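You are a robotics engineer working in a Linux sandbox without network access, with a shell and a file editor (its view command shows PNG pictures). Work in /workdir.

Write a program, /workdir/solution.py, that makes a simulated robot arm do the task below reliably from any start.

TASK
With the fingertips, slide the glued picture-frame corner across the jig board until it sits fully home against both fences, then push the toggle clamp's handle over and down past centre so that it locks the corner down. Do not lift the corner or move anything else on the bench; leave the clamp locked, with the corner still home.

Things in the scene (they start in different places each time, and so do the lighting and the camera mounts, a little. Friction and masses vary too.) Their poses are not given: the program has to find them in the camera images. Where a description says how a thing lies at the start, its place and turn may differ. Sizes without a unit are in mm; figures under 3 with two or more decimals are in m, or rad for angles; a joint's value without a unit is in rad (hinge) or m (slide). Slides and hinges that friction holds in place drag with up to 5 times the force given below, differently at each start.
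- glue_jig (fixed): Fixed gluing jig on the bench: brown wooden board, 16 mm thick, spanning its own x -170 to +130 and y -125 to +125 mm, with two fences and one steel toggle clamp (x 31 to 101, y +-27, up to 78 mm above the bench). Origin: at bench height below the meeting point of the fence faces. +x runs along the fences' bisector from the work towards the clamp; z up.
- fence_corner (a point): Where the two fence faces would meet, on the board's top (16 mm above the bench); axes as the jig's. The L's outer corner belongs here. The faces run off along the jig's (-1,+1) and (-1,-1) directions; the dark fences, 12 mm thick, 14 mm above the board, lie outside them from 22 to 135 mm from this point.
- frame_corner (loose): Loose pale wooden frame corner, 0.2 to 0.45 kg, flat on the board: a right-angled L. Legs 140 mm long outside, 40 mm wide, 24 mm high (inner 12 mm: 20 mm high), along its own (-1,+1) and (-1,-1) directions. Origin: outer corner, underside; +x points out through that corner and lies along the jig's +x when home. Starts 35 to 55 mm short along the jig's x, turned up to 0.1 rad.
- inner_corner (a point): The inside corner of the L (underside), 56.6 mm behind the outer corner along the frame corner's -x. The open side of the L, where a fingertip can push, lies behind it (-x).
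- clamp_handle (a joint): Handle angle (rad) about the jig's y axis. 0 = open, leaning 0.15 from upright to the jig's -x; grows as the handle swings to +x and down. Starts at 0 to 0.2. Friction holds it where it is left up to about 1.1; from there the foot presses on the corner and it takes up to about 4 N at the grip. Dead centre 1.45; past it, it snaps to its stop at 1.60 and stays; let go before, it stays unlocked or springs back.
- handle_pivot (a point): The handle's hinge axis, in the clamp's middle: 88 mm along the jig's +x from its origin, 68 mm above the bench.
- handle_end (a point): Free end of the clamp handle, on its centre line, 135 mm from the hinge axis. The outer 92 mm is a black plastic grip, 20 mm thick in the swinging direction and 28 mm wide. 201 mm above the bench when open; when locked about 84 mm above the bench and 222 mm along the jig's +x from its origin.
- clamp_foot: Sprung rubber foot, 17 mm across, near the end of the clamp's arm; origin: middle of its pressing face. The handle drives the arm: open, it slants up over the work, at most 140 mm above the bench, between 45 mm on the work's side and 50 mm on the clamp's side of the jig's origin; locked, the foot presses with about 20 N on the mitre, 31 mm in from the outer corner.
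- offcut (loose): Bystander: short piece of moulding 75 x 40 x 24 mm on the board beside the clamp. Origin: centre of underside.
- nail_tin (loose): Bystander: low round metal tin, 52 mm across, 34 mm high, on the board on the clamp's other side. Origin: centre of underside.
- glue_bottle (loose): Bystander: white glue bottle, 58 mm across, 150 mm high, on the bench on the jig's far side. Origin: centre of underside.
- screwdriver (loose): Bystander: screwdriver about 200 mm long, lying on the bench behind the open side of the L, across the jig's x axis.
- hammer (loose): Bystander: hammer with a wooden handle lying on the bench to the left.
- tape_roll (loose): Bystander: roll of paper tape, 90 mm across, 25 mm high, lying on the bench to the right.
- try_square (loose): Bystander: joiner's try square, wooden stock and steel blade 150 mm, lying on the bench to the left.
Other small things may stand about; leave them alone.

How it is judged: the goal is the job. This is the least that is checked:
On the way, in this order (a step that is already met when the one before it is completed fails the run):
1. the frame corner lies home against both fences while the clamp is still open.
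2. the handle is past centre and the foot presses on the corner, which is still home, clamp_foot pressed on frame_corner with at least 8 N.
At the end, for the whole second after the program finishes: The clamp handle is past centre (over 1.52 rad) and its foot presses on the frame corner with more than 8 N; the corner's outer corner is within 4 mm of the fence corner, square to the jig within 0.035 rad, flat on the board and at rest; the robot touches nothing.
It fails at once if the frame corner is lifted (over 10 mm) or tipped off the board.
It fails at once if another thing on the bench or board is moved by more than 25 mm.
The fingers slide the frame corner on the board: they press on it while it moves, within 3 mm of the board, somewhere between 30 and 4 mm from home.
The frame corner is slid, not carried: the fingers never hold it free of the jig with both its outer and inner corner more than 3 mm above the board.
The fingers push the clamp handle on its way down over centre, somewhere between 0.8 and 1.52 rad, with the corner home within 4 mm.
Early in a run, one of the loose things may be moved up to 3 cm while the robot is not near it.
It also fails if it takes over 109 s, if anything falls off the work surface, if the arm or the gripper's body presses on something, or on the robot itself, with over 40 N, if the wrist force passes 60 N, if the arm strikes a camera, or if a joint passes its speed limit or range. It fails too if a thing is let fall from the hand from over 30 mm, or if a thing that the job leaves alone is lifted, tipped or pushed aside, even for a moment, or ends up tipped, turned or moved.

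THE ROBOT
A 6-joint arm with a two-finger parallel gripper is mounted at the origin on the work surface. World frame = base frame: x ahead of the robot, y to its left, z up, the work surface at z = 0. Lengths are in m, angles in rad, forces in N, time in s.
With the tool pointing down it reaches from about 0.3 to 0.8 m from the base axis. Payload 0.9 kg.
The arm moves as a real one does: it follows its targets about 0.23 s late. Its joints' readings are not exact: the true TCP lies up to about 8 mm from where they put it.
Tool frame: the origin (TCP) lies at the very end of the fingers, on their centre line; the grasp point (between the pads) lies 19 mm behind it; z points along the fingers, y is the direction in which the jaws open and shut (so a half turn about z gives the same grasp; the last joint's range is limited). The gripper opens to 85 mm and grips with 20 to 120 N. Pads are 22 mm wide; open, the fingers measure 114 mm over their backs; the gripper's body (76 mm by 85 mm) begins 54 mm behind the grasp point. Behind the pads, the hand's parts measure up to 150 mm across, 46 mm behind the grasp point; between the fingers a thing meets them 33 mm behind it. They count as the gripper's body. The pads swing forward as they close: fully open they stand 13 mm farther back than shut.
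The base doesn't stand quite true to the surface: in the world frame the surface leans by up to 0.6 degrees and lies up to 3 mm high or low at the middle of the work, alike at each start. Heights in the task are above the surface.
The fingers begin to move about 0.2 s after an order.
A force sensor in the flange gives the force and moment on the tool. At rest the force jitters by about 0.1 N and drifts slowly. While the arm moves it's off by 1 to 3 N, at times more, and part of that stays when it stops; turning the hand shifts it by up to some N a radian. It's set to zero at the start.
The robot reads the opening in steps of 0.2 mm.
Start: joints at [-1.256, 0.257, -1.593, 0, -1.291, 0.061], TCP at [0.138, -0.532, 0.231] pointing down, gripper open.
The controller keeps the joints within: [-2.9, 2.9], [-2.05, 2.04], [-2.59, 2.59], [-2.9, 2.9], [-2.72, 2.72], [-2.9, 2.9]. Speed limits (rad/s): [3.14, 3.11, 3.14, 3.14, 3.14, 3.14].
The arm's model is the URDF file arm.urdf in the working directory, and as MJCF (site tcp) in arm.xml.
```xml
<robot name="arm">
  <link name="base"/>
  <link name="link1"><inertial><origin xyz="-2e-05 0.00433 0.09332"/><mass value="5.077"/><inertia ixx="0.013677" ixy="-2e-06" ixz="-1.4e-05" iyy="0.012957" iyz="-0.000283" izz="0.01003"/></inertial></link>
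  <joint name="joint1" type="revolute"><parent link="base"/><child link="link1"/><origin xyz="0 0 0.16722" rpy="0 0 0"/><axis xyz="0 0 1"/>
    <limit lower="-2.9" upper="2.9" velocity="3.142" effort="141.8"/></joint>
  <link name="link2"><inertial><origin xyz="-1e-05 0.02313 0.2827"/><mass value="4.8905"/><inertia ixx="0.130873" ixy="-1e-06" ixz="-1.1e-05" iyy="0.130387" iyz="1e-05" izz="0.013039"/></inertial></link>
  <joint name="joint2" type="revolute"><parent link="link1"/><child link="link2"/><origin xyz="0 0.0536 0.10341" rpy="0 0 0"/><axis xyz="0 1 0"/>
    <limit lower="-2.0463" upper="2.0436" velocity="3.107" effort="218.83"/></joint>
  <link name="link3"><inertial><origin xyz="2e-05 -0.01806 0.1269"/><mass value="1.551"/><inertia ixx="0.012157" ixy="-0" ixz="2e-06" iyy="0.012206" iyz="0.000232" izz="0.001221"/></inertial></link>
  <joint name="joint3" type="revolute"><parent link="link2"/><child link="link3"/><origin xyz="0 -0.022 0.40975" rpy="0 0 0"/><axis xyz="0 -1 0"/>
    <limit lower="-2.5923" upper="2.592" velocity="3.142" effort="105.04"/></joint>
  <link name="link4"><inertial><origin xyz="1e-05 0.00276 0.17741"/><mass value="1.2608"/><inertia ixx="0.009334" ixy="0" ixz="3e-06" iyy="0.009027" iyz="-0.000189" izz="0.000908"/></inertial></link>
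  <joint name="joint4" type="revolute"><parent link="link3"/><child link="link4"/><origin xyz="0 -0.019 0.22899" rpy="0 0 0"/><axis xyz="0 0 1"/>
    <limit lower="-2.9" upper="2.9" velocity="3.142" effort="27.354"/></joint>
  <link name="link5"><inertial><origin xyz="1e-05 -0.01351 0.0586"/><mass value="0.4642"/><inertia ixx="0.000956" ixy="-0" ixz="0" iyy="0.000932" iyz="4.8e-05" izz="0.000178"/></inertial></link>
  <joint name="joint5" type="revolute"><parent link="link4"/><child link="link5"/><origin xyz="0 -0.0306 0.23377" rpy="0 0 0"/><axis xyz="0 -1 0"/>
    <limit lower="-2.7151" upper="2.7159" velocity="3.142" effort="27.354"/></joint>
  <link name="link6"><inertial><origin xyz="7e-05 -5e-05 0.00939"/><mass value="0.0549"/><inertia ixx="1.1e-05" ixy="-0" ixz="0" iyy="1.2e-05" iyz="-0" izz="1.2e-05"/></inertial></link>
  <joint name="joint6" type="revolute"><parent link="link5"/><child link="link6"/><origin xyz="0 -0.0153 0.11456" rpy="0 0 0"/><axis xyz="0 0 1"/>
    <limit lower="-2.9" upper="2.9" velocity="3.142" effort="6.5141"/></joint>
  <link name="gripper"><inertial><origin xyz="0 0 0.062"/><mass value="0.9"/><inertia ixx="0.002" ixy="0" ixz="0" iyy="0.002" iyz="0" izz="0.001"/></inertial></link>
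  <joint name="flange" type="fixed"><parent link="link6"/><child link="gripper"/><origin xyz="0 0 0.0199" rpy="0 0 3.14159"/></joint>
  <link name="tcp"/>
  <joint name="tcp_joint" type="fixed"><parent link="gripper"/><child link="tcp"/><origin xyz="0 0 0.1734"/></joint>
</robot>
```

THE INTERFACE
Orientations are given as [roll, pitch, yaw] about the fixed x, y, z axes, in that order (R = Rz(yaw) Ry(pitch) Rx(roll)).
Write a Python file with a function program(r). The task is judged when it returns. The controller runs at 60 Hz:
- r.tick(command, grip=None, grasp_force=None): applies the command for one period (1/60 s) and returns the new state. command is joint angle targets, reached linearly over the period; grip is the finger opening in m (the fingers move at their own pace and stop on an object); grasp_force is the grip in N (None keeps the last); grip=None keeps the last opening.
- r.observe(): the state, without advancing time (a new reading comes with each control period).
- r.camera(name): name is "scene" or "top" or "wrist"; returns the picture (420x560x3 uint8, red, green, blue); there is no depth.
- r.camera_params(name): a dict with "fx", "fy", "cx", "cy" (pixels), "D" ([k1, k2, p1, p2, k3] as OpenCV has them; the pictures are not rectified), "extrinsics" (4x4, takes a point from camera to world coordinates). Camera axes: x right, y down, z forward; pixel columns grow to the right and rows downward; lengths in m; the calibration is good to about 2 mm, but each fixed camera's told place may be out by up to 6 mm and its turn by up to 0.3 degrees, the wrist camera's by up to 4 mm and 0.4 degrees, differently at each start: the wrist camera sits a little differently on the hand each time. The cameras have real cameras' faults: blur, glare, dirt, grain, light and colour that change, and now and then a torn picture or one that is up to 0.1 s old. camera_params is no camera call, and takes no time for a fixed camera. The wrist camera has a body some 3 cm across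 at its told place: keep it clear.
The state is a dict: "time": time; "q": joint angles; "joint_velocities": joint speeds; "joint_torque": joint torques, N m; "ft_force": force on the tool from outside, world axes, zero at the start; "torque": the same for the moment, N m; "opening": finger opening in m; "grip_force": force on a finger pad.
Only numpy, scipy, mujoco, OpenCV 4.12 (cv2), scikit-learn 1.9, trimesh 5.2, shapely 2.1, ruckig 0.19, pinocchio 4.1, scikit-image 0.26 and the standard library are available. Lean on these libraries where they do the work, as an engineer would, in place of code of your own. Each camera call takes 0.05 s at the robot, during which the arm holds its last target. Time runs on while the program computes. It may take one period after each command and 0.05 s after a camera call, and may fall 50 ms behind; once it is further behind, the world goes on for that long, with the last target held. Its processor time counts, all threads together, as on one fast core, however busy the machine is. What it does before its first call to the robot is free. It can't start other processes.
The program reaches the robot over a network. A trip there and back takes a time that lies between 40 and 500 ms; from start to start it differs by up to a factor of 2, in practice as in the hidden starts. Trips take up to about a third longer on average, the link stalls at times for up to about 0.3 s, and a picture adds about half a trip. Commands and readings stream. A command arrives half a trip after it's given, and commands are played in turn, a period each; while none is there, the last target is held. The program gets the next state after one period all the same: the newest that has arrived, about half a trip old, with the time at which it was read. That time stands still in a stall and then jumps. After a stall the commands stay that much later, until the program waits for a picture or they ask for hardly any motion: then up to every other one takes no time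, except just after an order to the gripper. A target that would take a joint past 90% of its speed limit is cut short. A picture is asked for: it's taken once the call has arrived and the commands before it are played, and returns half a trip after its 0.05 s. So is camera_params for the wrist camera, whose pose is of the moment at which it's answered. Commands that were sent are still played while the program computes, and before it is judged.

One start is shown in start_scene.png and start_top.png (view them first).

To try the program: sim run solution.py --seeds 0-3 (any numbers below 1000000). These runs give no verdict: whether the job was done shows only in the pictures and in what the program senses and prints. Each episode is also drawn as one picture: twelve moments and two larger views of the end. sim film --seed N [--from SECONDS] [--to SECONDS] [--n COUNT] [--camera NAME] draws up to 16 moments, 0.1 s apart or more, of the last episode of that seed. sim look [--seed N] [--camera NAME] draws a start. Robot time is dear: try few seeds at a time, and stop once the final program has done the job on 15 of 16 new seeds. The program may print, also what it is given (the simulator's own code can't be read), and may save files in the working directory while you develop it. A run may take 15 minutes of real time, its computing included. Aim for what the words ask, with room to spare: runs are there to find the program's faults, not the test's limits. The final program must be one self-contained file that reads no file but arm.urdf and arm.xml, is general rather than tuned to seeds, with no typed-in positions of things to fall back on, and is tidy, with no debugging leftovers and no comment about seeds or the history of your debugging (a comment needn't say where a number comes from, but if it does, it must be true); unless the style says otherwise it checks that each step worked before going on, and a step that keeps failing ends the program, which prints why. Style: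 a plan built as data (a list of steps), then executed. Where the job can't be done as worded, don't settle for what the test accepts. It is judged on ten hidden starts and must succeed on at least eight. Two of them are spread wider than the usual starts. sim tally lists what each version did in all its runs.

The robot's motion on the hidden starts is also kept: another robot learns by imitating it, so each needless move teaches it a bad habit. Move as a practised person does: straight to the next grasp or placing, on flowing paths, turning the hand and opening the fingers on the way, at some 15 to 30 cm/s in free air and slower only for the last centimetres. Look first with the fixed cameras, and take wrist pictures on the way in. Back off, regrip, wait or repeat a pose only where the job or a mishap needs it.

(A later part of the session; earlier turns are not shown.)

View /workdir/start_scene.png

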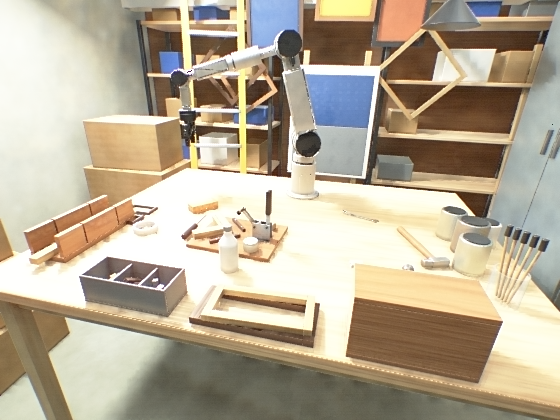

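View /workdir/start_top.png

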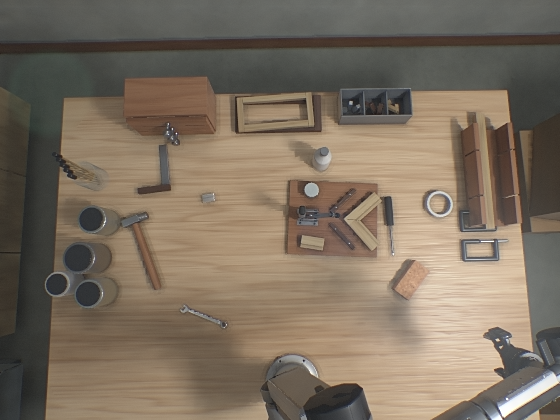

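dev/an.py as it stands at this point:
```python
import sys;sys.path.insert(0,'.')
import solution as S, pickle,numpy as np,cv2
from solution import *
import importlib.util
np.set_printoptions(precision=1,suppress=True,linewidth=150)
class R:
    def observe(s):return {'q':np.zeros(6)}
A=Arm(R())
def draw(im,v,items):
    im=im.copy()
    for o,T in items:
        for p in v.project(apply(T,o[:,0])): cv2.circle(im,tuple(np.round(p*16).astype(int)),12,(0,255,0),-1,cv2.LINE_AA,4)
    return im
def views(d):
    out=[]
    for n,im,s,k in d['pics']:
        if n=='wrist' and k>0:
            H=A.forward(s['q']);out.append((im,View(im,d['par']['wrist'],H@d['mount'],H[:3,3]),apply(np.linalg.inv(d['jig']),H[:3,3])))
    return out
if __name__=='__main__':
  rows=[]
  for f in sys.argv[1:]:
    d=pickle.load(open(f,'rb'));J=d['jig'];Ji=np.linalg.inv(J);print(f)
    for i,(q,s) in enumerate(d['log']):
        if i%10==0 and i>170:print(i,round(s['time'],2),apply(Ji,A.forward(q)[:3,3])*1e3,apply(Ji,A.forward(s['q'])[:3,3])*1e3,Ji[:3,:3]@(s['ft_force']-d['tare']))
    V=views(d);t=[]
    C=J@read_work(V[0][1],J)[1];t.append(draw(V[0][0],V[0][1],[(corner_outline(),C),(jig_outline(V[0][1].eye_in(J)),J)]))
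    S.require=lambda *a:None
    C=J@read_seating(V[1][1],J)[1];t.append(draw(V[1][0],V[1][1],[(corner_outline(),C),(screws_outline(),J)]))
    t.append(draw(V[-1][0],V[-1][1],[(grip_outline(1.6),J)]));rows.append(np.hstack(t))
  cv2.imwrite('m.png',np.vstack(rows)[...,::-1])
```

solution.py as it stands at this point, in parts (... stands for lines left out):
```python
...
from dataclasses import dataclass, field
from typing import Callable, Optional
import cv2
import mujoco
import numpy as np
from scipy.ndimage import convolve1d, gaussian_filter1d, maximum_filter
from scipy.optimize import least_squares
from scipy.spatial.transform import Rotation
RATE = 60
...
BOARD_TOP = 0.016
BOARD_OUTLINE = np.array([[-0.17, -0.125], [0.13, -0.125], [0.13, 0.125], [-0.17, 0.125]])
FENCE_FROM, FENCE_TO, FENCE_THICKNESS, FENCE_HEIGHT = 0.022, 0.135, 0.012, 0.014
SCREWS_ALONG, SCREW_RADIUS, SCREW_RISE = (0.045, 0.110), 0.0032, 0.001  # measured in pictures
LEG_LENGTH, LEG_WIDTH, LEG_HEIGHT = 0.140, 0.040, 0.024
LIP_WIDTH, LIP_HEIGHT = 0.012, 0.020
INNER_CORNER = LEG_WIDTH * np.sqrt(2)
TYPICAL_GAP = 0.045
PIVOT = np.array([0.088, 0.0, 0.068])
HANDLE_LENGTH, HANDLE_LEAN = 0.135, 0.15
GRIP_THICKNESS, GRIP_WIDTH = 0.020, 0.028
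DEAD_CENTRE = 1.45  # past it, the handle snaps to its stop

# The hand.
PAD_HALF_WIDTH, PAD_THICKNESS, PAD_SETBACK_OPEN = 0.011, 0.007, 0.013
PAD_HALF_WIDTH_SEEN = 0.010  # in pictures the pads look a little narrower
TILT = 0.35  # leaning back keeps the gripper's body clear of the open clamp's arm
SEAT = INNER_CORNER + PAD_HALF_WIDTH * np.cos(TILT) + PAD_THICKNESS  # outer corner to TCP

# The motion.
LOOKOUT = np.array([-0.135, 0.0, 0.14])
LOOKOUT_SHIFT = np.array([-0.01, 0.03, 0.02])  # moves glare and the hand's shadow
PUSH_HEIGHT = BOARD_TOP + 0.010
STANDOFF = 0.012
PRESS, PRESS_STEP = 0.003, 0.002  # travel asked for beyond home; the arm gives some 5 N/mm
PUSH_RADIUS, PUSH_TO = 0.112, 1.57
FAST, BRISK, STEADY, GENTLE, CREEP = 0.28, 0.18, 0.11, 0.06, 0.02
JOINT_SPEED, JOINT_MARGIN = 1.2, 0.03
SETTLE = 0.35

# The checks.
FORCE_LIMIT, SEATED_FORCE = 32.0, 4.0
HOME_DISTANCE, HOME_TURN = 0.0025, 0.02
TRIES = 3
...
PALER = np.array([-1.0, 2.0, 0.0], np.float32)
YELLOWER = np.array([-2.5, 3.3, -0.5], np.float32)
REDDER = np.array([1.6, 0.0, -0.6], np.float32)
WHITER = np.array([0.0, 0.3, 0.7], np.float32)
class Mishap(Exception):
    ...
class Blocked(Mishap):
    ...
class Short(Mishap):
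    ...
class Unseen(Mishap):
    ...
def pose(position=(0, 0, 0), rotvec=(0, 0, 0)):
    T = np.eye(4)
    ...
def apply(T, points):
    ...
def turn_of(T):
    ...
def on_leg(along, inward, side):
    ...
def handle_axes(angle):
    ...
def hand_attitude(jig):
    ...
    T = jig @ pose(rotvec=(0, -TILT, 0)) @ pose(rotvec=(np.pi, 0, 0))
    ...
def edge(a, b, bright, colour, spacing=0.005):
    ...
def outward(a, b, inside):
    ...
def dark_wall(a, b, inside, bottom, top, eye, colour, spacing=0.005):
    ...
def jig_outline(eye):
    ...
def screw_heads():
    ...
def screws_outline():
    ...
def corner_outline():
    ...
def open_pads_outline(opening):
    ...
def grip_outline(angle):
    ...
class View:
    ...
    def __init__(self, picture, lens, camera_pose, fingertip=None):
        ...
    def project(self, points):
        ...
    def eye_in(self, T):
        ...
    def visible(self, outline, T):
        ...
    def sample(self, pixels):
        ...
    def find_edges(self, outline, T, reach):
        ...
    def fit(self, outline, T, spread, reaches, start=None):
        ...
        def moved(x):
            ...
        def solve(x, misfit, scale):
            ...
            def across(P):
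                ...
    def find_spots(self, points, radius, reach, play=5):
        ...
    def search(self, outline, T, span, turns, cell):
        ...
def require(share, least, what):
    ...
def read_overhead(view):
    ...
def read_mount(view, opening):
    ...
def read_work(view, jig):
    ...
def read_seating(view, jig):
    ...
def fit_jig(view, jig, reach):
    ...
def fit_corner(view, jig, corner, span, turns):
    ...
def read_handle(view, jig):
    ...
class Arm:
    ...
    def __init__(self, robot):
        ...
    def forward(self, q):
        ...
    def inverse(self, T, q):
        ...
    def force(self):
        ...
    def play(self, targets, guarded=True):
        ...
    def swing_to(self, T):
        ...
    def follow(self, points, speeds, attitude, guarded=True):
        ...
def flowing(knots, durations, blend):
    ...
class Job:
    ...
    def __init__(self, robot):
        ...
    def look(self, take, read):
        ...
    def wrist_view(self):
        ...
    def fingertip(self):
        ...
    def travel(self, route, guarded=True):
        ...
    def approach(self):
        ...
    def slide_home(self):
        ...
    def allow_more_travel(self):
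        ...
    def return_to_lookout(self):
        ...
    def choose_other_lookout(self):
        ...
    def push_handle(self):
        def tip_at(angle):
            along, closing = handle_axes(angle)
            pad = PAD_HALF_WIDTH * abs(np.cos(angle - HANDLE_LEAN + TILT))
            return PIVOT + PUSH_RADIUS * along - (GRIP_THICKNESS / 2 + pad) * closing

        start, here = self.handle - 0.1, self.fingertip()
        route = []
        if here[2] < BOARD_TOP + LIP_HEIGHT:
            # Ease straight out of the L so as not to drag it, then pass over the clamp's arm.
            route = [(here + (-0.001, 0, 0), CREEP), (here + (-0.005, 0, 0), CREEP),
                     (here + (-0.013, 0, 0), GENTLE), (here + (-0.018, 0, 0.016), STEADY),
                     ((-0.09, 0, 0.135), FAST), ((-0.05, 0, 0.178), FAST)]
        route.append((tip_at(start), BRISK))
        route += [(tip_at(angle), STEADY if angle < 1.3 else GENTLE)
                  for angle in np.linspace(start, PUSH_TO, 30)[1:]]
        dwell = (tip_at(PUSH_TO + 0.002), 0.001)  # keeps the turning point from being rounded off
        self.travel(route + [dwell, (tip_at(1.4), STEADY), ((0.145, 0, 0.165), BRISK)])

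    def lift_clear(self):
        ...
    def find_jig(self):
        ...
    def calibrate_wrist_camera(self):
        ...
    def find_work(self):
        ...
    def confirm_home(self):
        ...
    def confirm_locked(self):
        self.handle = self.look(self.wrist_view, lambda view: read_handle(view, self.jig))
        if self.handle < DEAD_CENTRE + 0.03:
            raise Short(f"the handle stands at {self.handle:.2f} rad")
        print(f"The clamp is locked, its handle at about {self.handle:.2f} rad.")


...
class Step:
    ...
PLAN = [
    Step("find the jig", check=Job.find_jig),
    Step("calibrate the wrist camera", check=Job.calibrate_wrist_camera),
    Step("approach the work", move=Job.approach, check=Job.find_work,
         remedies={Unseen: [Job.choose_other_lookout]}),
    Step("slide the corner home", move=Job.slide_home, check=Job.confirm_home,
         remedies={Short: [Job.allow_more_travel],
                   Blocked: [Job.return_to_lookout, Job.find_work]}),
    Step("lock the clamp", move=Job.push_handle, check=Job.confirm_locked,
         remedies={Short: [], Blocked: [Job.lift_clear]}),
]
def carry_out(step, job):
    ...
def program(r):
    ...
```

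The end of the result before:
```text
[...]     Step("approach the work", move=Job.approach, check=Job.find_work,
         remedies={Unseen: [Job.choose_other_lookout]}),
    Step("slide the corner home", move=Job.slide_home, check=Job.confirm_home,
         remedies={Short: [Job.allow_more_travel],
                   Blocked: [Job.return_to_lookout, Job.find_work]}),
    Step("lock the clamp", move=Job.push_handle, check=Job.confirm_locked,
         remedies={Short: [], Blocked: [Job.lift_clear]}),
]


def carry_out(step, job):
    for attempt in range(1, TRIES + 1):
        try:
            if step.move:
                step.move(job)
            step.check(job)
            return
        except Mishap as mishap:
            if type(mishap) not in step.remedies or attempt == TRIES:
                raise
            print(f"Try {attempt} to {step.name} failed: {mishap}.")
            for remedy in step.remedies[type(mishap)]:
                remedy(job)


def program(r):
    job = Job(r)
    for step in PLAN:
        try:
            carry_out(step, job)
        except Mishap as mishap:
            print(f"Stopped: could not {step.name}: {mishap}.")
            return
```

```bash
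cd /workdir; sim run solution.py --seeds 100-107
```

```text
seed 100: ran (15.83 s, 0.2 s of it while the program computed)
  peaks (forces smoothed over 0.04 s; joint_speed as a share of its limit): {'wrist_N': 12.77, 'joint_speed': 0.31}
  printed:
    The frame corner lies 36 mm short of home and 2 mm to the side.
    The frame corner is 0.9 mm and 0.001 rad from home, pressed with 13 N.
    The clamp is locked, its handle at about 1.60 rad.
seed 101: ran (16.38 s, 0.28 s of it while the program computed)
  peaks (forces smoothed over 0.04 s; joint_speed as a share of its limit): {'wrist_N': 12.55, 'joint_speed': 0.36}
  printed:
    The frame corner lies 50 mm short of home and 7 mm to the side.
    The frame corner is 0.5 mm and 0.001 rad from home, pressed with 11 N.
    The clamp is locked, its handle at about 1.56 rad.
seed 102: ran (17.36 s, 0.37 s of it while the program computed)
  peaks (forces smoothed over 0.04 s; joint_speed as a share of its limit): {'wrist_N': 13.46, 'joint_speed': 0.36}
  printed:
    The frame corner lies 42 mm short of home and 1 mm to the side.
    The frame corner is 0.6 mm and 0.002 rad from home, pressed with 13 N.
    The clamp is locked, its handle at about 1.60 rad.
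seed 103: ran (17.03 s, 0.21 s of it while the program computed)
  peaks (forces smoothed over 0.04 s; joint_speed as a share of its limit): {'wrist_N': 7.87, 'joint_speed': 0.36}
  printed:
    The frame corner lies 38 mm short of home and 6 mm to the side.
    The frame corner is 0.2 mm and 0.000 rad from home, pressed with 8 N.
    The clamp is locked, its handle at about 1.54 rad.
seed 104: ran (16.36 s, 0.31 s of it while the program computed)
  peaks (forces smoothed over 0.04 s; joint_speed as a share of its limit): {'wrist_N': 14.03, 'joint_speed': 0.32}
  printed:
    The frame corner lies 48 mm short of home and 4 mm to the side.
    The frame corner is 0.6 mm and 0.001 rad from home, pressed with 14 N.
    The clamp is locked, its handle at about 1.60 rad.
seed 105: ran (16.41 s, 0.28 s of it while the program computed)
  peaks (forces smoothed over 0.04 s; joint_speed as a share of its limit): {'wrist_N': 13.2, 'joint_speed': 0.29}
  printed:
    The frame corner lies 47 mm short of home and 5 mm to the side.
    The frame corner is 0.3 mm and 0.000 rad from home, pressed with 13 N.
    The clamp is locked, its handle at about 1.56 rad.
seed 106: ran (16.58 s, 0.08 s of it while the program computed)
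  peaks (forces smoothed over 0.04 s; joint_speed as a share of its limit): {'wrist_N': 14.16, 'joint_speed': 0.34}
  printed:
    The frame corner lies 36 mm short of home and 6 mm to the side.
    The frame corner is 0.3 mm and 0.001 rad from home, pressed with 14 N.
    The clamp is locked, its handle at about 1.56 rad.
seed 107: ran (16.33 s, 0.28 s of it while the program computed)
  peaks (forces smoothed over 0.04 s; joint_speed as a share of its limit): {'wrist_N': 13.33, 'joint_speed': 0.36}
  printed:
    The frame corner lies 45 mm short of home and 6 mm to the side.
    The frame corner is 0.5 mm and 0.002 rad from home, pressed with 13 N.
    The clamp is locked, its handle at about 1.60 rad.
seed 100 drawn, picture: /workdir/pics/film_29_100.png
seed 101 drawn, picture: /workdir/pics/film_29_101.png
seed 102 drawn, picture: /workdir/pics/film_29_102.png
seed 103 drawn, picture: /workdir/pics/film_29_103.png
seed 104 drawn, picture: /workdir/pics/film_29_104.png
seed 105 drawn, picture: /workdir/pics/film_29_105.png
seed 106 drawn, picture: /workdir/pics/film_29_106.png
seed 107 drawn, picture: /workdir/pics/film_29_107.png
8 run
```

```bash
cd /workdir; cat solution.py dev/wrap.py > dev/rec.py; sim run dev/rec.py --seeds 103 | tee o.txt; python - <<'E'
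import sys,re;sys.path.insert(0,'dev')
from an import *
import glob
n=re.search(r'run_\d+_\d+',open('o.txt').read())[0]
for f in [f'data/{n}.pkl','data/run_487_182.pkl','data/run_501_114.pkl','data/run_472_146.pkl','data/run_535_120.pkl']:
    d=pickle.load(open(f,'rb'));J=d['jig'];Ji=np.linalg.inv(J);print(f)
    P=np.array([apply(Ji,A.forward(s['q'])[:3,3]) for q,s in d['log']]);k=np.argmin(np.where(P[:,0]>.18,P[:,2],1))
    for i in range(k-48,k+12,6):
        p=P[i]-PIVOT;th=np.arctan2(p[0],p[2])+.15+np.arcsin((.01+.011*abs(np.cos(np.arctan2(p[0],p[2])+.1+.35)))/np.hypot(p[0],p[2]))
        print('  ',round(th,3),Ji[:3,:3]@(d['log'][i][1]['ft_force']-d['tare']))
    im,v,_=views(d)[2];o=grip_outline(1.6);ex=v.find_edges(o,J,10)[2].reshape(2,-1).sum(0).mean()
    print('  excess px at 1.6',round(ex,2))
    if n in f:cv2.imwrite('m.png',cv2.resize(im[100:330,130:420,::-1],None,fx=3,fy=3))
E
```

View /workdir/m.png

```text
seed 103: ran (17.21 s, 0.45 s of it while the program computed)
  peaks (forces smoothed over 0.04 s; joint_speed as a share of its limit): {'wrist_N': 7.62, 'joint_speed': 0.36}
  printed:
    [jig 0.83] [fingers 1.00] [jig 0.93] [frame corner 1.00] The frame corner lies 38 mm short of home and 6 mm to the side.
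    [jig 0.94] [frame corner 0.98] The frame corner is 0.2 mm and 0.000 rad from home, pressed with 7 N.
    [handle 1.00] The clamp is locked, its handle at about 1.56 rad.
    run_540_190
seed 103 drawn, picture: /workdir/pics/film_30_103.png
1 run
data/run_540_190.pkl
   1.143 [-6.9  0.5  1.8]
   1.176 [-7.2  1.6  2.5]
   1.277 [-7.3  1.7  1.6]
   1.327 [-5.4  1.8  2.5]
   1.372 [-5.1  1.7  3.2]
   1.448 [-4.3  0.4  2.9]
   1.49 [-3.7  0.3  2.6]
   1.516 [-3.5 -0.6  2.8]
   1.525 [-2.8 -2.4  2.2]
   1.502 [ 0.  -0.7 -1.3]
  excess px at 1.6 0.57
data/run_487_182.pkl
   1.085 [-1.9  1.   2. ]
   1.201 [-1.4 -0.2  3.7]
   1.266 [-1.5 -0.3  3.5]
   1.329 [-1.3 -2.   3.1]
   1.376 [-1.2 -2.2  4.1]
   1.423 [-0.7 -3.2  2.8]
   1.488 [-0.8 -2.6  2.5]
   1.523 [-0.6 -1.6  1.8]
   1.547 [-0.1 -0.7  1.1]
   1.547 [ 0.1 -1.3  0.3]
  excess px at 1.6 0.19
data/run_501_114.pkl
   1.085 [-4.5  0.9  0.5]
   1.177 [-6.3 -0.3  1.4]
   1.239 [-5.8 -0.6  2.2]
   1.294 [-5.7  0.6  2.7]
   1.341 [-5.   0.4  2.1]
   1.419 [-4.   0.3  1.9]
   1.466 [-3.1  1.1  2.2]
   1.518 [-2.2  0.1  1.4]
   1.538 [-1.6 -0.2  1. ]
   1.534 [-0.4 -0.4 -0.2]
  excess px at 1.6 -0.99
data/run_472_146.pkl
   1.075 [-1.2 -0.6 -0.2]
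   1.206 [-1.2 -2.8  1.3]
   1.281 [-1.3 -2.7  1.7]
   1.34 [-0.7 -2.3  2.3]
   1.395 [-0.8 -2.5  1.5]
   1.462 [-0.1 -1.  -0.4]
   1.511 [ 0.2 -0.2 -0.5]
   1.544 [ 0.4 -0.2 -0. ]
   1.548 [ 0.  -0.1 -0.2]
   1.522 [ 0.2 -0.2 -0.7]
  excess px at 1.6 -0.6
data/run_535_120.pkl
   1.16 [-5.7  2.   1.7]
   1.222 [-5.4  2.   1.8]
   1.284 [-4.9  2.9  3.2]
   1.341 [-4.9  2.6  2.7]
   1.402 [-4.3  2.   2.6]
   1.442 [-3.9  1.1  2.4]
   1.506 [-1.1 -2.5  1.9]
   1.532 [ 0.2 -2.7  2.1]
   1.535 [ 1.2 -2.5  2.6]
   1.521 [ 0.5  0.7 -1.1]
  excess px at 1.6 -0.01
```

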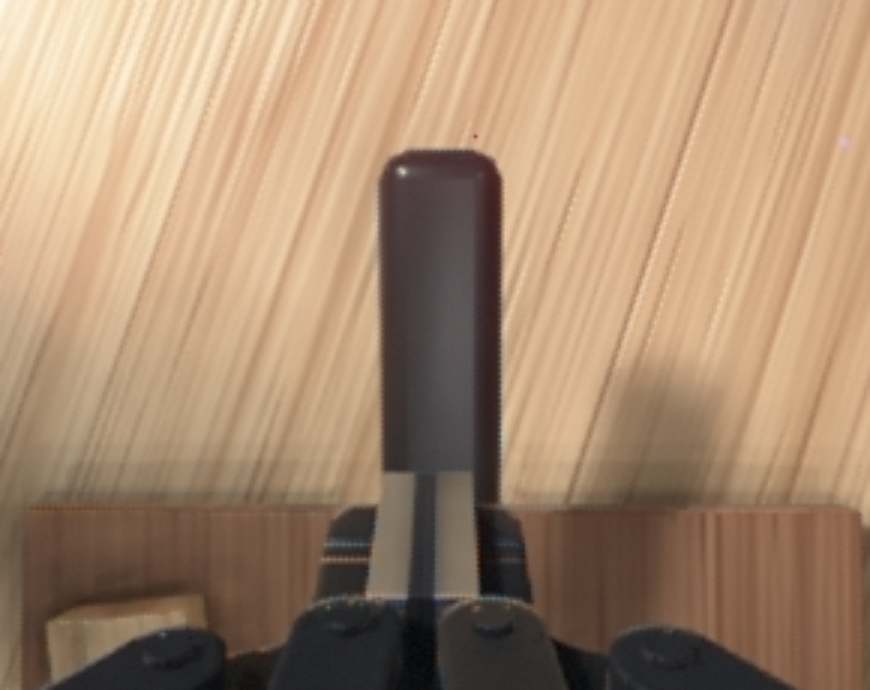

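```bash
cd /workdir; python - <<'E'
s=open('solution.py').read()
def rep(a,b):
    global s
    assert s.count(a)==1,a
    s=s.replace(a,b)
rep("PUSH_RADIUS, PUSH_TO = 0.112, 1.57","PUSH_RADIUS = 0.112")
rep("DEAD_CENTRE = 1.45  # past it, the handle snaps to its stop","HANDLE_LOCKED, HANDLE_STOP = 1.52, 1.60")
rep("""                  for angle in np.linspace(start, PUSH_TO, 30)[1:]]
        dwell = (tip_at(PUSH_TO + 0.002), 0.001)  # keeps the turning point from being rounded off
        self.travel(route + [dwell, (tip_at(1.4), STEADY), ((0.145, 0, 0.165), BRISK)])
""","""                  for angle in np.linspace(start, HANDLE_STOP - 0.03, 30)[1:]]
        # A stiff hinge may not snap shut by itself, so see the handle right down onto its stop.
        route += [(tip_at(HANDLE_STOP + 0.005), CREEP), (tip_at(HANDLE_STOP + 0.01), 0.1 * CREEP)]
        self.travel(route + [(tip_at(1.4), STEADY), ((0.145, 0, 0.165), BRISK)])
""")
rep("self.handle < DEAD_CENTRE + 0.03","self.handle < HANDLE_LOCKED")
open('solution.py','w').write(s)
E
cat > dev/t16.py <<'E'
import sys,re;sys.path.insert(0,'dev')
from an import *
for n in re.findall(r'run_\d+_\d+',open('o.txt').read()):
    d=pickle.load(open(f'data/{n}.pkl','rb'));J=d['jig'];Ji=np.linalg.inv(J);print(n)
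    P=np.array([apply(Ji,A.forward(s['q'])[:3,3]) for q,s in d['log']]);k=np.argmin(np.where(P[:,0]>.18,P[:,2],1))
    for i in range(k-42,k+14,5):
        p=P[i]-PIVOT;th=np.arctan2(p[0],p[2])+.15+np.arcsin((.01+.011*abs(np.cos(np.arctan2(p[0],p[2])+.1+.35)))/np.hypot(p[0],p[2]))
        print('  ',round(th,3),Ji[:3,:3]@(d['log'][i][1]['ft_force']-d['tare']))
    im,v,_=views(d)[2];o=grip_outline(1.6);print('  excess px at 1.6',round(v.find_edges(o,J,10)[2].reshape(2,-1).sum(0).mean(),2))
E
cat solution.py dev/wrap.py > dev/rec.py; sim run dev/rec.py --seeds 103,105,6,4 | tee o.txt; python dev/t16.py
```

```text
seed 103: ran (17.43 s, 0.4 s of it while the program computed)
  peaks (forces smoothed over 0.04 s; joint_speed as a share of its limit): {'wrist_N': 12.54, 'joint_speed': 0.36}
  printed:
    [jig 0.83] [fingers 1.00] [jig 0.93] [frame corner 1.00] The frame corner lies 38 mm short of home and 6 mm to the side.
    [jig 0.94] [frame corner 0.98] The frame corner is 0.2 mm and 0.000 rad from home, pressed with 7 N.
    [handle 1.00] The clamp is locked, its handle at about 1.60 rad.
    run_540_190
seed 105: ran (16.66 s, 0.28 s of it while the program computed)
  peaks (forces smoothed over 0.04 s; joint_speed as a share of its limit): {'wrist_N': 20.66, 'joint_speed': 0.29}
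  printed:
    [jig 0.97] [fingers 1.00] [jig 0.82] [frame corner 1.00] The frame corner lies 47 mm short of home and 5 mm to the side.
    [jig 0.89] [frame corner 0.97] The frame corner is 0.3 mm and 0.000 rad from home, pressed with 12 N.
    [handle 1.00] The clamp is locked, its handle at about 1.60 rad.
    run_462_158
seed 6: ran (17.13 s, 0.33 s of it while the program computed)
  peaks (forces smoothed over 0.04 s; joint_speed as a share of its limit): {'wrist_N': 20.08, 'joint_speed': 0.34}
  printed:
    [jig 0.96] [fingers 1.00] [jig 0.87] [frame corner 1.00] The frame corner lies 36 mm short of home and 2 mm to the side.
    [jig 0.68] [frame corner 0.93] The frame corner is 0.4 mm and 0.002 rad from home, pressed with 12 N.
    [handle 1.00] The clamp is locked, its handle at about 1.60 rad.
    run_472_146
seed 4: ran (17.27 s, 0.26 s of it while the program computed)
  peaks (forces smoothed over 0.04 s; joint_speed as a share of its limit): {'wrist_N': 15.24, 'joint_speed': 0.36}
  printed:
    [jig 0.99] [fingers 0.98] [jig 0.85] [frame corner 1.00] The frame corner lies 43 mm short of home and 2 mm to the side.
    [jig 0.81] [frame corner 0.96] The frame corner is 0.4 mm and 0.002 rad from home, pressed with 16 N.
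    [handle 1.00] The clamp is locked, its handle at about 1.60 rad.
    run_535_120
seed 4 drawn, picture: /workdir/pics/film_34_4.png
seed 6 drawn, picture: /workdir/pics/film_34_6.png
seed 103 drawn, picture: /workdir/pics/film_34_103.png
seed 105 drawn, picture: /workdir/pics/film_34_105.png
4 run
run_540_190
   1.291 [-6.6  1.8  2. ]
   1.327 [-5.4  1.8  2.5]
   1.372 [-5.1  1.7  3.2]
   1.44 [-4.8  0.9  3.1]
   1.479 [-4.2  0.9  3.1]
   1.504 [-2.9  0.   3.3]
   1.544 [-3.3 -1.   2.3]
   1.566 [-2.8 -1.7  2.3]
   1.583 [-4.3 -2.  12. ]
   1.583 [-4.3 -2.  12.2]
   1.581 [-5.8 -4.4  5.6]
   1.551 [ 1.1  0.1 -1.2]
  excess px at 1.6 -0.5
run_462_158
   1.334 [-3.6 -2.7  3.3]
   1.382 [-1.9 -3.2  3.3]
   1.433 [-1.1 -3.1  3.7]
   1.469 [-1. -3.  3.]
   1.527 [ 0.  -2.2  1.3]
   1.545 [-0.  -2.4  1.2]
   1.581 [-2.2 -1.   8.9]
   1.583 [-5.1  1.3 19.8]
   1.583 [-5.1  2.2 19.9]
   1.583 [-4.9  1.8 19.2]
   1.564 [ 1.3 -0.1 -1.1]
   1.512 [ 1.5 -0.1 -0.9]
  excess px at 1.6 -0.28
run_472_146
   1.301 [-1.2 -2.7  1.8]
   1.349 [-0.7 -2.9  1.6]
   1.4 [-0.8 -2.4  1.6]
   1.447 [-0.5 -0.9  0.9]
   1.501 [ 0.8  0.2 -0.4]
   1.537 [ 0.2 -0.  -0.3]
   1.566 [ 0.4 -0.2  0.3]
   1.581 [-4.9  2.1 14.6]
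   1.582 [-5.4  3.8 18.6]
   1.582 [-5.6  3.6 18.5]
   1.578 [-3.3 -0.9  4. ]
   1.553 [ 0.5 -0.1 -0.6]
  excess px at 1.6 -0.63
run_535_120
   1.248 [-5.7  2.7  2.2]
   1.297 [-4.5  3.4  2.6]
   1.345 [-4.9  2.7  2.4]
   1.397 [-4.5  1.9  2. ]
   1.426 [-3.9  1.4  2.5]
   1.489 [-2.5 -0.2  2.7]
   1.532 [-0.5 -2.6  1.9]
   1.558 [ 0.1 -2.4  2.2]
   1.576 [-0.5 -2.4  6.8]
   1.578 [-3.  -1.1 13.9]
   1.578 [-2.8 -1.  13.8]
   1.574 [-1.  -3.4  2.3]
  excess px at 1.6 -0.51
```

```bash
cd /workdir; sed -i 's/(tip_at(HANDLE_STOP + 0.005), CREEP), (tip_at(HANDLE_STOP + 0.01), 0.1 \* CREEP)/(tip_at(HANDLE_STOP), CREEP), (tip_at(HANDLE_STOP + 0.005), 0.1 * CREEP)/' solution.py; grep -n "HANDLE_STOP" solution.py; sim run solution.py --seeds 200-207 | grep -v drawn; sim run solution.py --seeds 208-215 | grep -v drawn; ls pics | grep '_2[01][0-9].png'
```

```text
32:HANDLE_LOCKED, HANDLE_STOP = 1.52, 1.60
551:                  for angle in np.linspace(start, HANDLE_STOP - 0.03, 30)[1:]]
553:        route += [(tip_at(HANDLE_STOP), CREEP), (tip_at(HANDLE_STOP + 0.005), 0.1 * CREEP)]
seed 200: ran (17.68 s, 0.31 s of it while the program computed)
  peaks (forces smoothed over 0.04 s; joint_speed as a share of its limit): {'wrist_N': 17.27, 'joint_speed': 0.25}
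  printed:
    The frame corner lies 44 mm short of home and 1 mm to the side.
    The frame corner is 0.4 mm and 0.000 rad from home, pressed with 13 N.
    The clamp is locked, its handle at about 1.60 rad.
seed 201: ran (17.06 s, 0.39 s of it while the program computed)
  peaks (forces smoothed over 0.04 s; joint_speed as a share of its limit): {'wrist_N': 13.88, 'joint_speed': 0.32}
  printed:
    The frame corner lies 42 mm short of home and 1 mm to the side.
    The frame corner is 0.4 mm and 0.001 rad from home, pressed with 11 N.
    The clamp is locked, its handle at about 1.60 rad.
seed 202: ran (18.03 s, 0.38 s of it while the program computed)
  peaks (forces smoothed over 0.04 s; joint_speed as a share of its limit): {'wrist_N': 11.57, 'joint_speed': 0.33}
  printed:
    The frame corner lies 49 mm short of home and 1 mm to the side.
    The frame corner is 0.1 mm and 0.001 rad from home, pressed with 11 N.
    The clamp is locked, its handle at about 1.60 rad.
seed 203: ran (16.1 s, 0.3 s of it while the program computed)
  peaks (forces smoothed over 0.04 s; joint_speed as a share of its limit): {'wrist_N': 15.98, 'joint_speed': 0.35}
  printed:
    The frame corner lies 50 mm short of home and 6 mm to the side.
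    The frame corner is 0.5 mm and 0.003 rad from home, pressed with 15 N.
    The clamp is locked, its handle at about 1.60 rad.
seed 204: ran (17.74 s, 0.17 s of it while the program computed)
  peaks (forces smoothed over 0.04 s; joint_speed as a share of its limit): {'wrist_N': 12.81, 'joint_speed': 0.24}
  printed:
    The frame corner lies 55 mm short of home and 5 mm to the side.
    The frame corner is 0.3 mm and 0.001 rad from home, pressed with 12 N.
    The clamp is locked, its handle at about 1.60 rad.
seed 205: ran (17.62 s, 0.3 s of it while the program computed)
  peaks (forces smoothed over 0.04 s; joint_speed as a share of its limit): {'wrist_N': 13.45, 'joint_speed': 0.21}
  printed:
    The frame corner lies 38 mm short of home and 3 mm to the side.
    The frame corner is 0.6 mm and 0.001 rad from home, pressed with 13 N.
    The clamp is locked, its handle at about 1.60 rad.
seed 206: ran (17.92 s, 0.29 s of it while the program computed)
  peaks (forces smoothed over 0.04 s; joint_speed as a share of its limit): {'wrist_N': 12.95, 'joint_speed': 0.28}
  printed:
    The frame corner lies 38 mm short of home and 6 mm to the side.
    The frame corner is 0.6 mm and 0.002 rad from home, pressed with 13 N.
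    The clamp is locked, its handle at about 1.60 rad.
seed 207: ran (16.72 s, 0.27 s of it while the program computed)
  peaks (forces smoothed over 0.04 s; joint_speed as a share of its limit): {'wrist_N': 9.77, 'joint_speed': 0.36}
  printed:
    The frame corner lies 39 mm short of home and 0 mm to the side.
    The frame corner is 0.2 mm and 0.001 rad from home, pressed with 9 N.
    The clamp is locked, its handle at about 1.60 rad.
8 run
seed 208: ran (16.85 s, 0.17 s of it while the program computed)
  peaks (forces smoothed over 0.04 s; joint_speed as a share of its limit): {'wrist_N': 12.63, 'joint_speed': 0.33}
  printed:
    The frame corner lies 37 mm short of home and 5 mm to the side.
    The frame corner is 0.4 mm and 0.001 rad from home, pressed with 11 N.
    The clamp is locked, its handle at about 1.60 rad.
seed 209: ran (17.77 s, 0.18 s of it while the program computed)
  peaks (forces smoothed over 0.04 s; joint_speed as a share of its limit): {'wrist_N': 14.95, 'joint_speed': 0.23}
  printed:
    The frame corner lies 53 mm short of home and 4 mm to the side.
    The frame corner is 0.4 mm and 0.000 rad from home, pressed with 14 N.
    The clamp is locked, its handle at about 1.60 rad.
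seed 210: ran (16.84 s, 0.17 s of it while the program computed)
  peaks (forces smoothed over 0.04 s; joint_speed as a share of its limit): {'wrist_N': 10.19, 'joint_speed': 0.36}
  printed:
    The frame corner lies 39 mm short of home and 5 mm to the side.
    The frame corner is 0.7 mm and 0.000 rad from home, pressed with 11 N.
    The clamp is locked, its handle at about 1.60 rad.
seed 211: ran (16.56 s, 0.33 s of it while the program computed)
  peaks (forces smoothed over 0.04 s; joint_speed as a share of its limit): {'wrist_N': 12.28, 'joint_speed': 0.36}
  printed:
    The frame corner lies 49 mm short of home and 9 mm to the side.
    The frame corner is 0.5 mm and 0.001 rad from home, pressed with 11 N.
    The clamp is locked, its handle at about 1.60 rad.
seed 212: ran (16.29 s, 0.27 s of it while the program computed)
  peaks (forces smoothed over 0.04 s; joint_speed as a share of its limit): {'wrist_N': 22.12, 'joint_speed': 0.36}
  printed:
    The frame corner lies 52 mm short of home and 5 mm to the side.
    The frame corner is 0.1 mm and 0.001 rad from home, pressed with 8 N.
    The clamp is locked, its handle at about 1.60 rad.
seed 213: ran (18.21 s, 0.32 s of it while the program computed)
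  peaks (forces smoothed over 0.04 s; joint_speed as a share of its limit): {'wrist_N': 16.93, 'joint_speed': 0.27}
  printed:
    The frame corner lies 48 mm short of home and 5 mm to the side.
    The frame corner is 0.3 mm and 0.001 rad from home, pressed with 17 N.
    The clamp is locked, its handle at about 1.60 rad.
seed 214: ran (17.17 s)
  peaks (forces smoothed over 0.04 s; joint_speed as a share of its limit): {'wrist_N': 15.45, 'joint_speed': 0.36}
  printed:
    The frame corner lies 46 mm short of home and 6 mm to the side.
    The frame corner is 0.7 mm and 0.001 rad from home, pressed with 9 N.
    The clamp is locked, its handle at about 1.60 rad.
seed 215: ran (19.9 s, 0.42 s of it while the program computed)
  peaks (forces smoothed over 0.04 s; joint_speed as a share of its limit): {'wrist_N': 19.76, 'joint_speed': 0.35}
  printed:
    The frame corner lies 44 mm short of home and 7 mm to the side.
    Try 1 to slide the corner home failed: the frame corner is only 0.2 mm and 0.001 rad from home, pressed with 3 N.
    The frame corner is 0.3 mm and 0.000 rad from home, pressed with 12 N.
    The clamp is locked, its handle at about 1.60 rad.
8 run
film_42_200.png
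film_42_201.png
film_42_202.png
film_42_203.png
film_42_204.png
film_42_205.png
film_42_206.png
film_42_207.png
film_50_208.png
film_50_209.png
film_50_210.png
film_50_211.png
film_50_212.png
film_50_213.png
film_50_214.png
film_50_215.png
```

```bash
cd /workdir; python - <<'E'
import cv2,glob,numpy as np
T=[]
for f in sorted(glob.glob('pics/film_*_2[01][0-9].png'),key=lambda f:f[-7:]):
    im=cv2.imread(f)[675:,600:];T.append(cv2.resize(im[130:330,170:470],None,fx=1.6,fy=1.6,interpolation=cv2.INTER_CUBIC))
cv2.imwrite('m.png',np.vstack([np.hstack(T[i:i+4]) for i in range(0,16,4)]))
E
sim film --seed 212 --from 6 --to 15.5 --n 16 --camera wrist; sim tally | tail -8
```

View /workdir/m.png

```text
picture: /workdir/pics/part_1_212.png
version 4, dev/rec2.py: 2 runs, on seeds 3-4; peak wrist force 15 N, highest fall 0 mm, largest shift of a thing to be left alone 0 mm
version 5, dev/rec3.py: 4 runs, on seeds 5-8; peak wrist force 12 N, highest fall 0 mm, largest shift of a thing to be left alone 0 mm
version 6, dev/rec3.py: 3 runs, on seeds 0,4,6; peak wrist force 16 N, highest fall 0 mm, largest shift of a thing to be left alone 0 mm
version 7, dev/rec3.py: 4 runs, on seeds 0-1,6,9; peak wrist force 13 N, highest fall 0 mm, largest shift of a thing to be left alone 0 mm
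version 8, solution.py: 8 runs, on seeds 100-107; peak wrist force 14 N, highest fall 0 mm, largest shift of a thing to be left alone 0 mm
version 9, dev/rec.py: 1 runs, on seeds 103; peak wrist force 8 N, highest fall 0 mm, largest shift of a thing to be left alone 0 mm
version 10, dev/rec.py: 4 runs, on seeds 4,6,103,105; peak wrist force 21 N, highest fall 0 mm, largest shift of a thing to be left alone 0 mm
version 11, solution.py as it stands: 16 runs, on seeds 200-215; peak wrist force 22 N, highest fall 0 mm, largest shift of a thing to be left alone 0 mm
```

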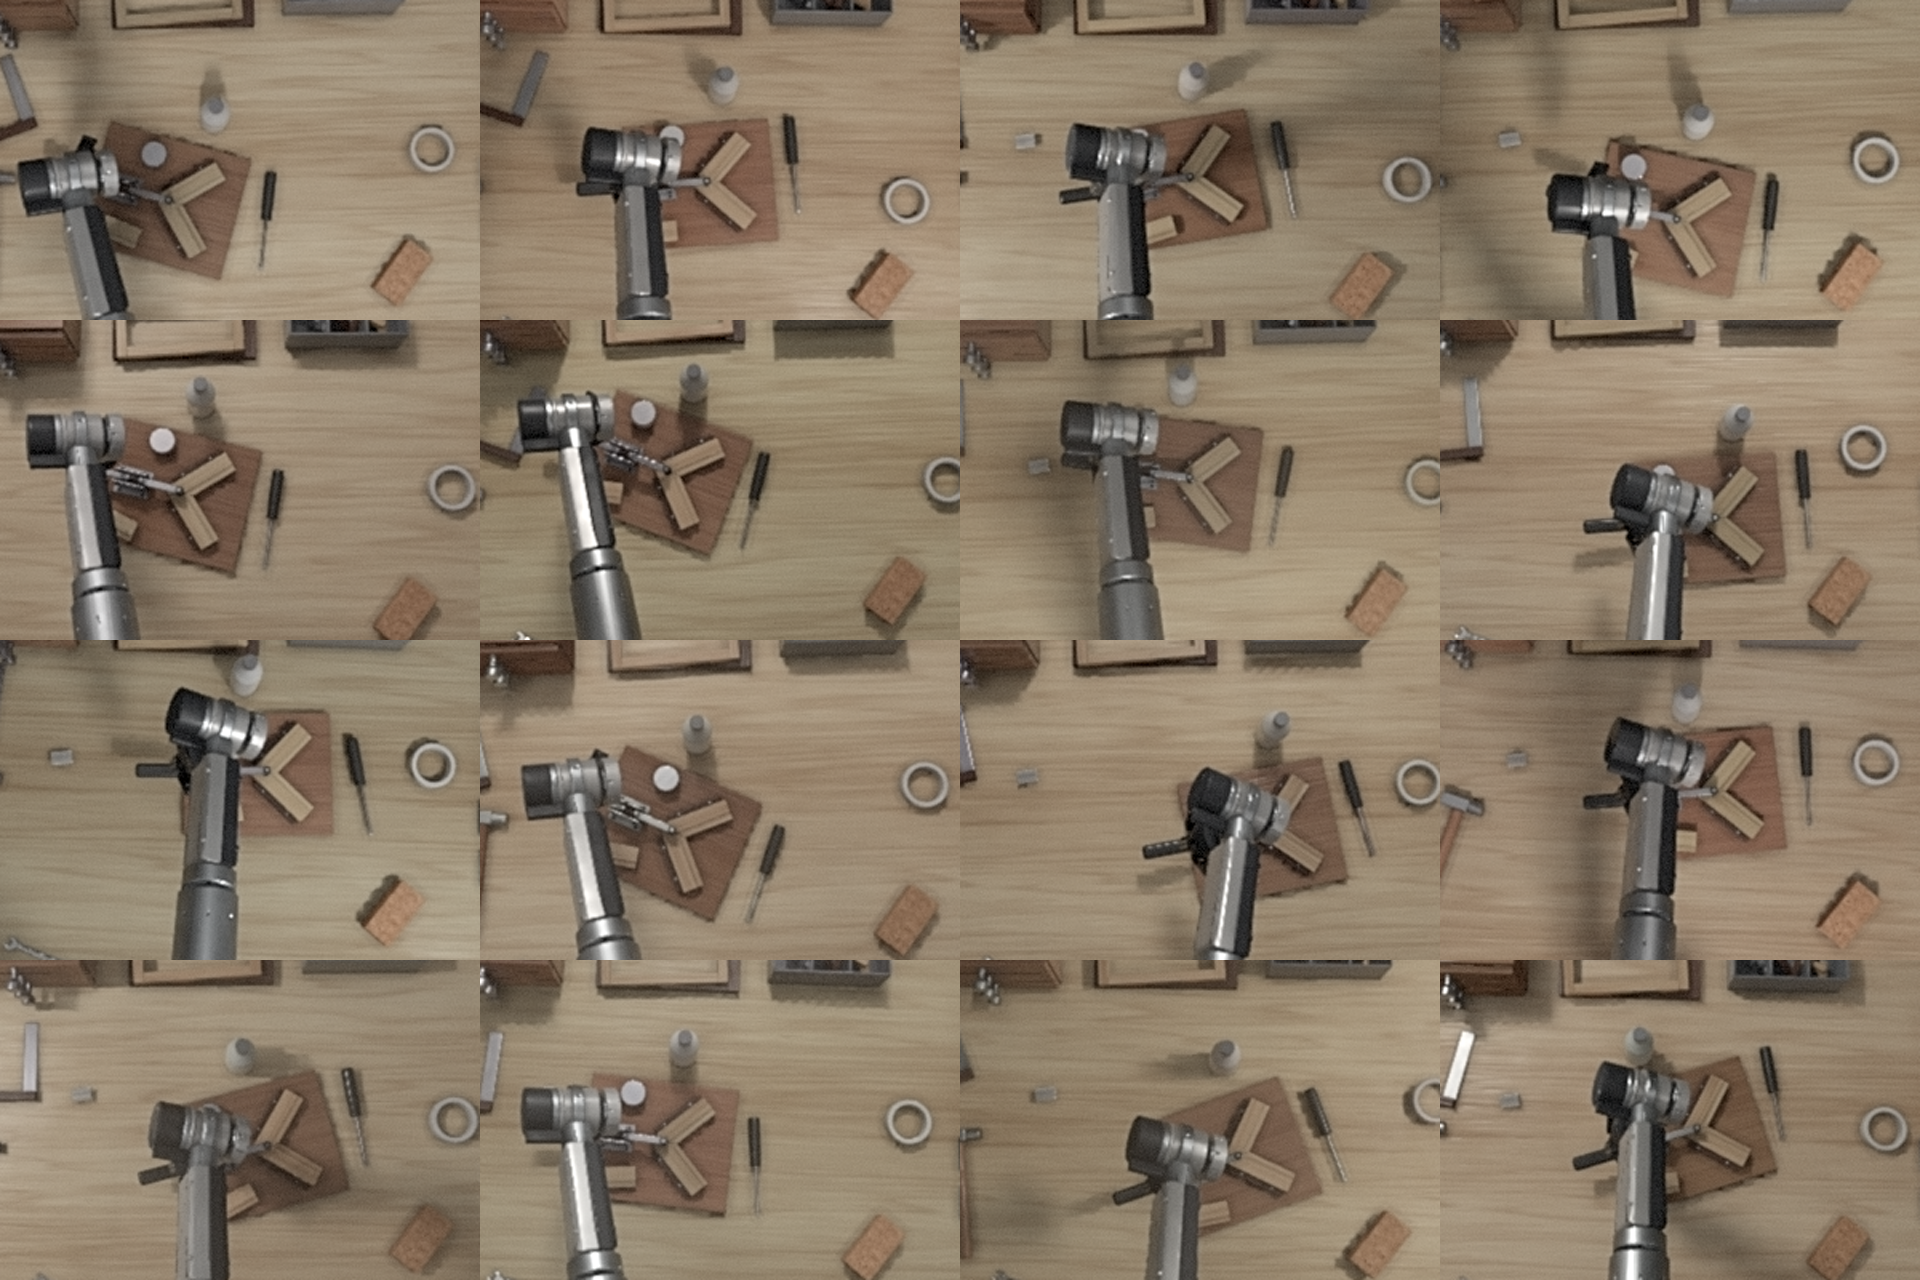

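View /workdir/pics/part_1_212.png

```bash
cd /workdir; sim tally | head -5; rm -f m.png m2.png o.txt; grep -niE "seed|debug|open\(" solution.py
```

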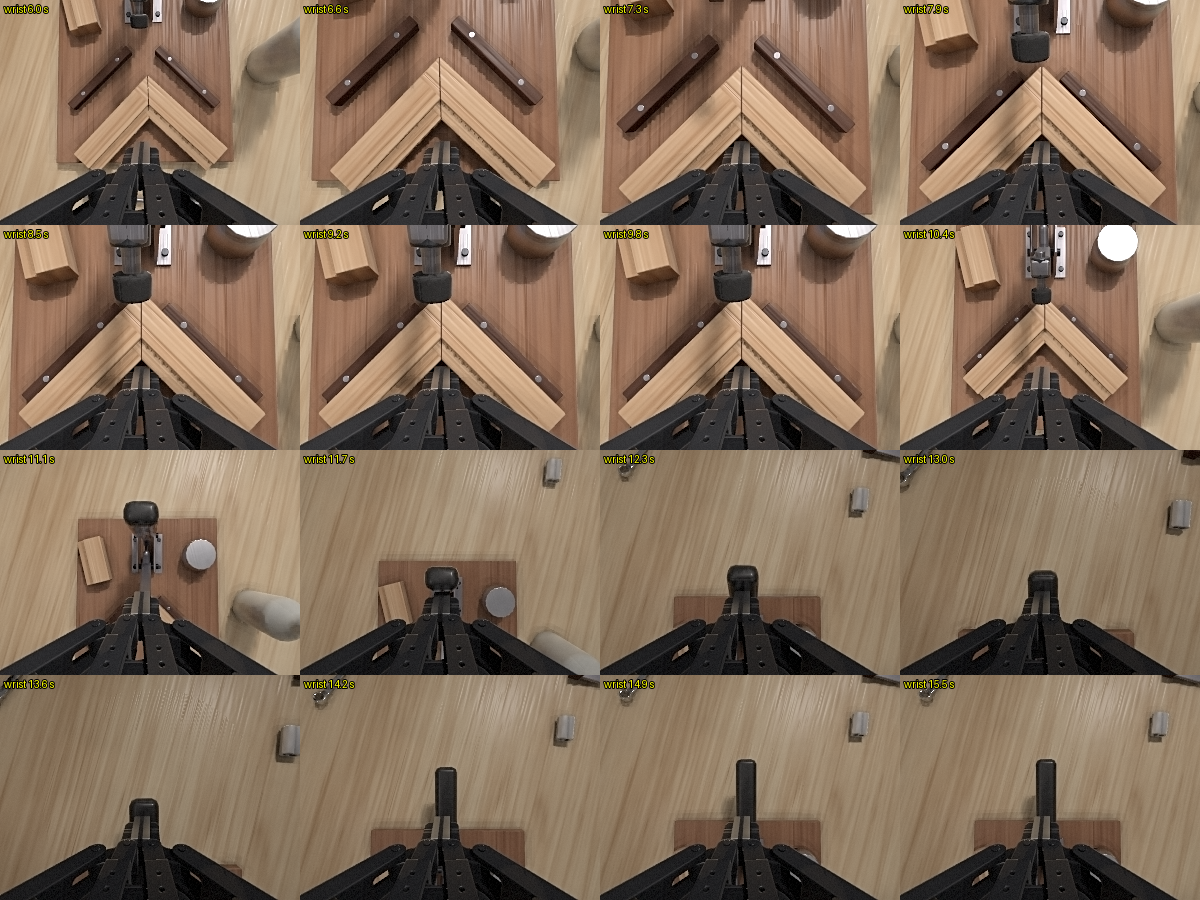

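```text
version 1, dev/probe.py: 2 runs, on seeds 0-1; peak wrist force 0 N, highest fall 0 mm, largest shift of a thing to be left alone 0 mm
version 2, dev/ex1.py: 3 runs, on seeds 0-2; peak wrist force 34 N, highest fall 0 mm, largest shift of a thing to be left alone 0 mm
version 3, dev/rec.py: 3 runs, on seeds 0-2; peak wrist force 21 N, highest fall 0 mm, largest shift of a thing to be left alone 0 mm
version 4, dev/rec2.py: 2 runs, on seeds 3-4; peak wrist force 15 N, highest fall 0 mm, largest shift of a thing to be left alone 0 mm
version 5, dev/rec3.py: 4 runs, on seeds 5-8; peak wrist force 12 N, highest fall 0 mm, largest shift of a thing to be left alone 0 mm
```

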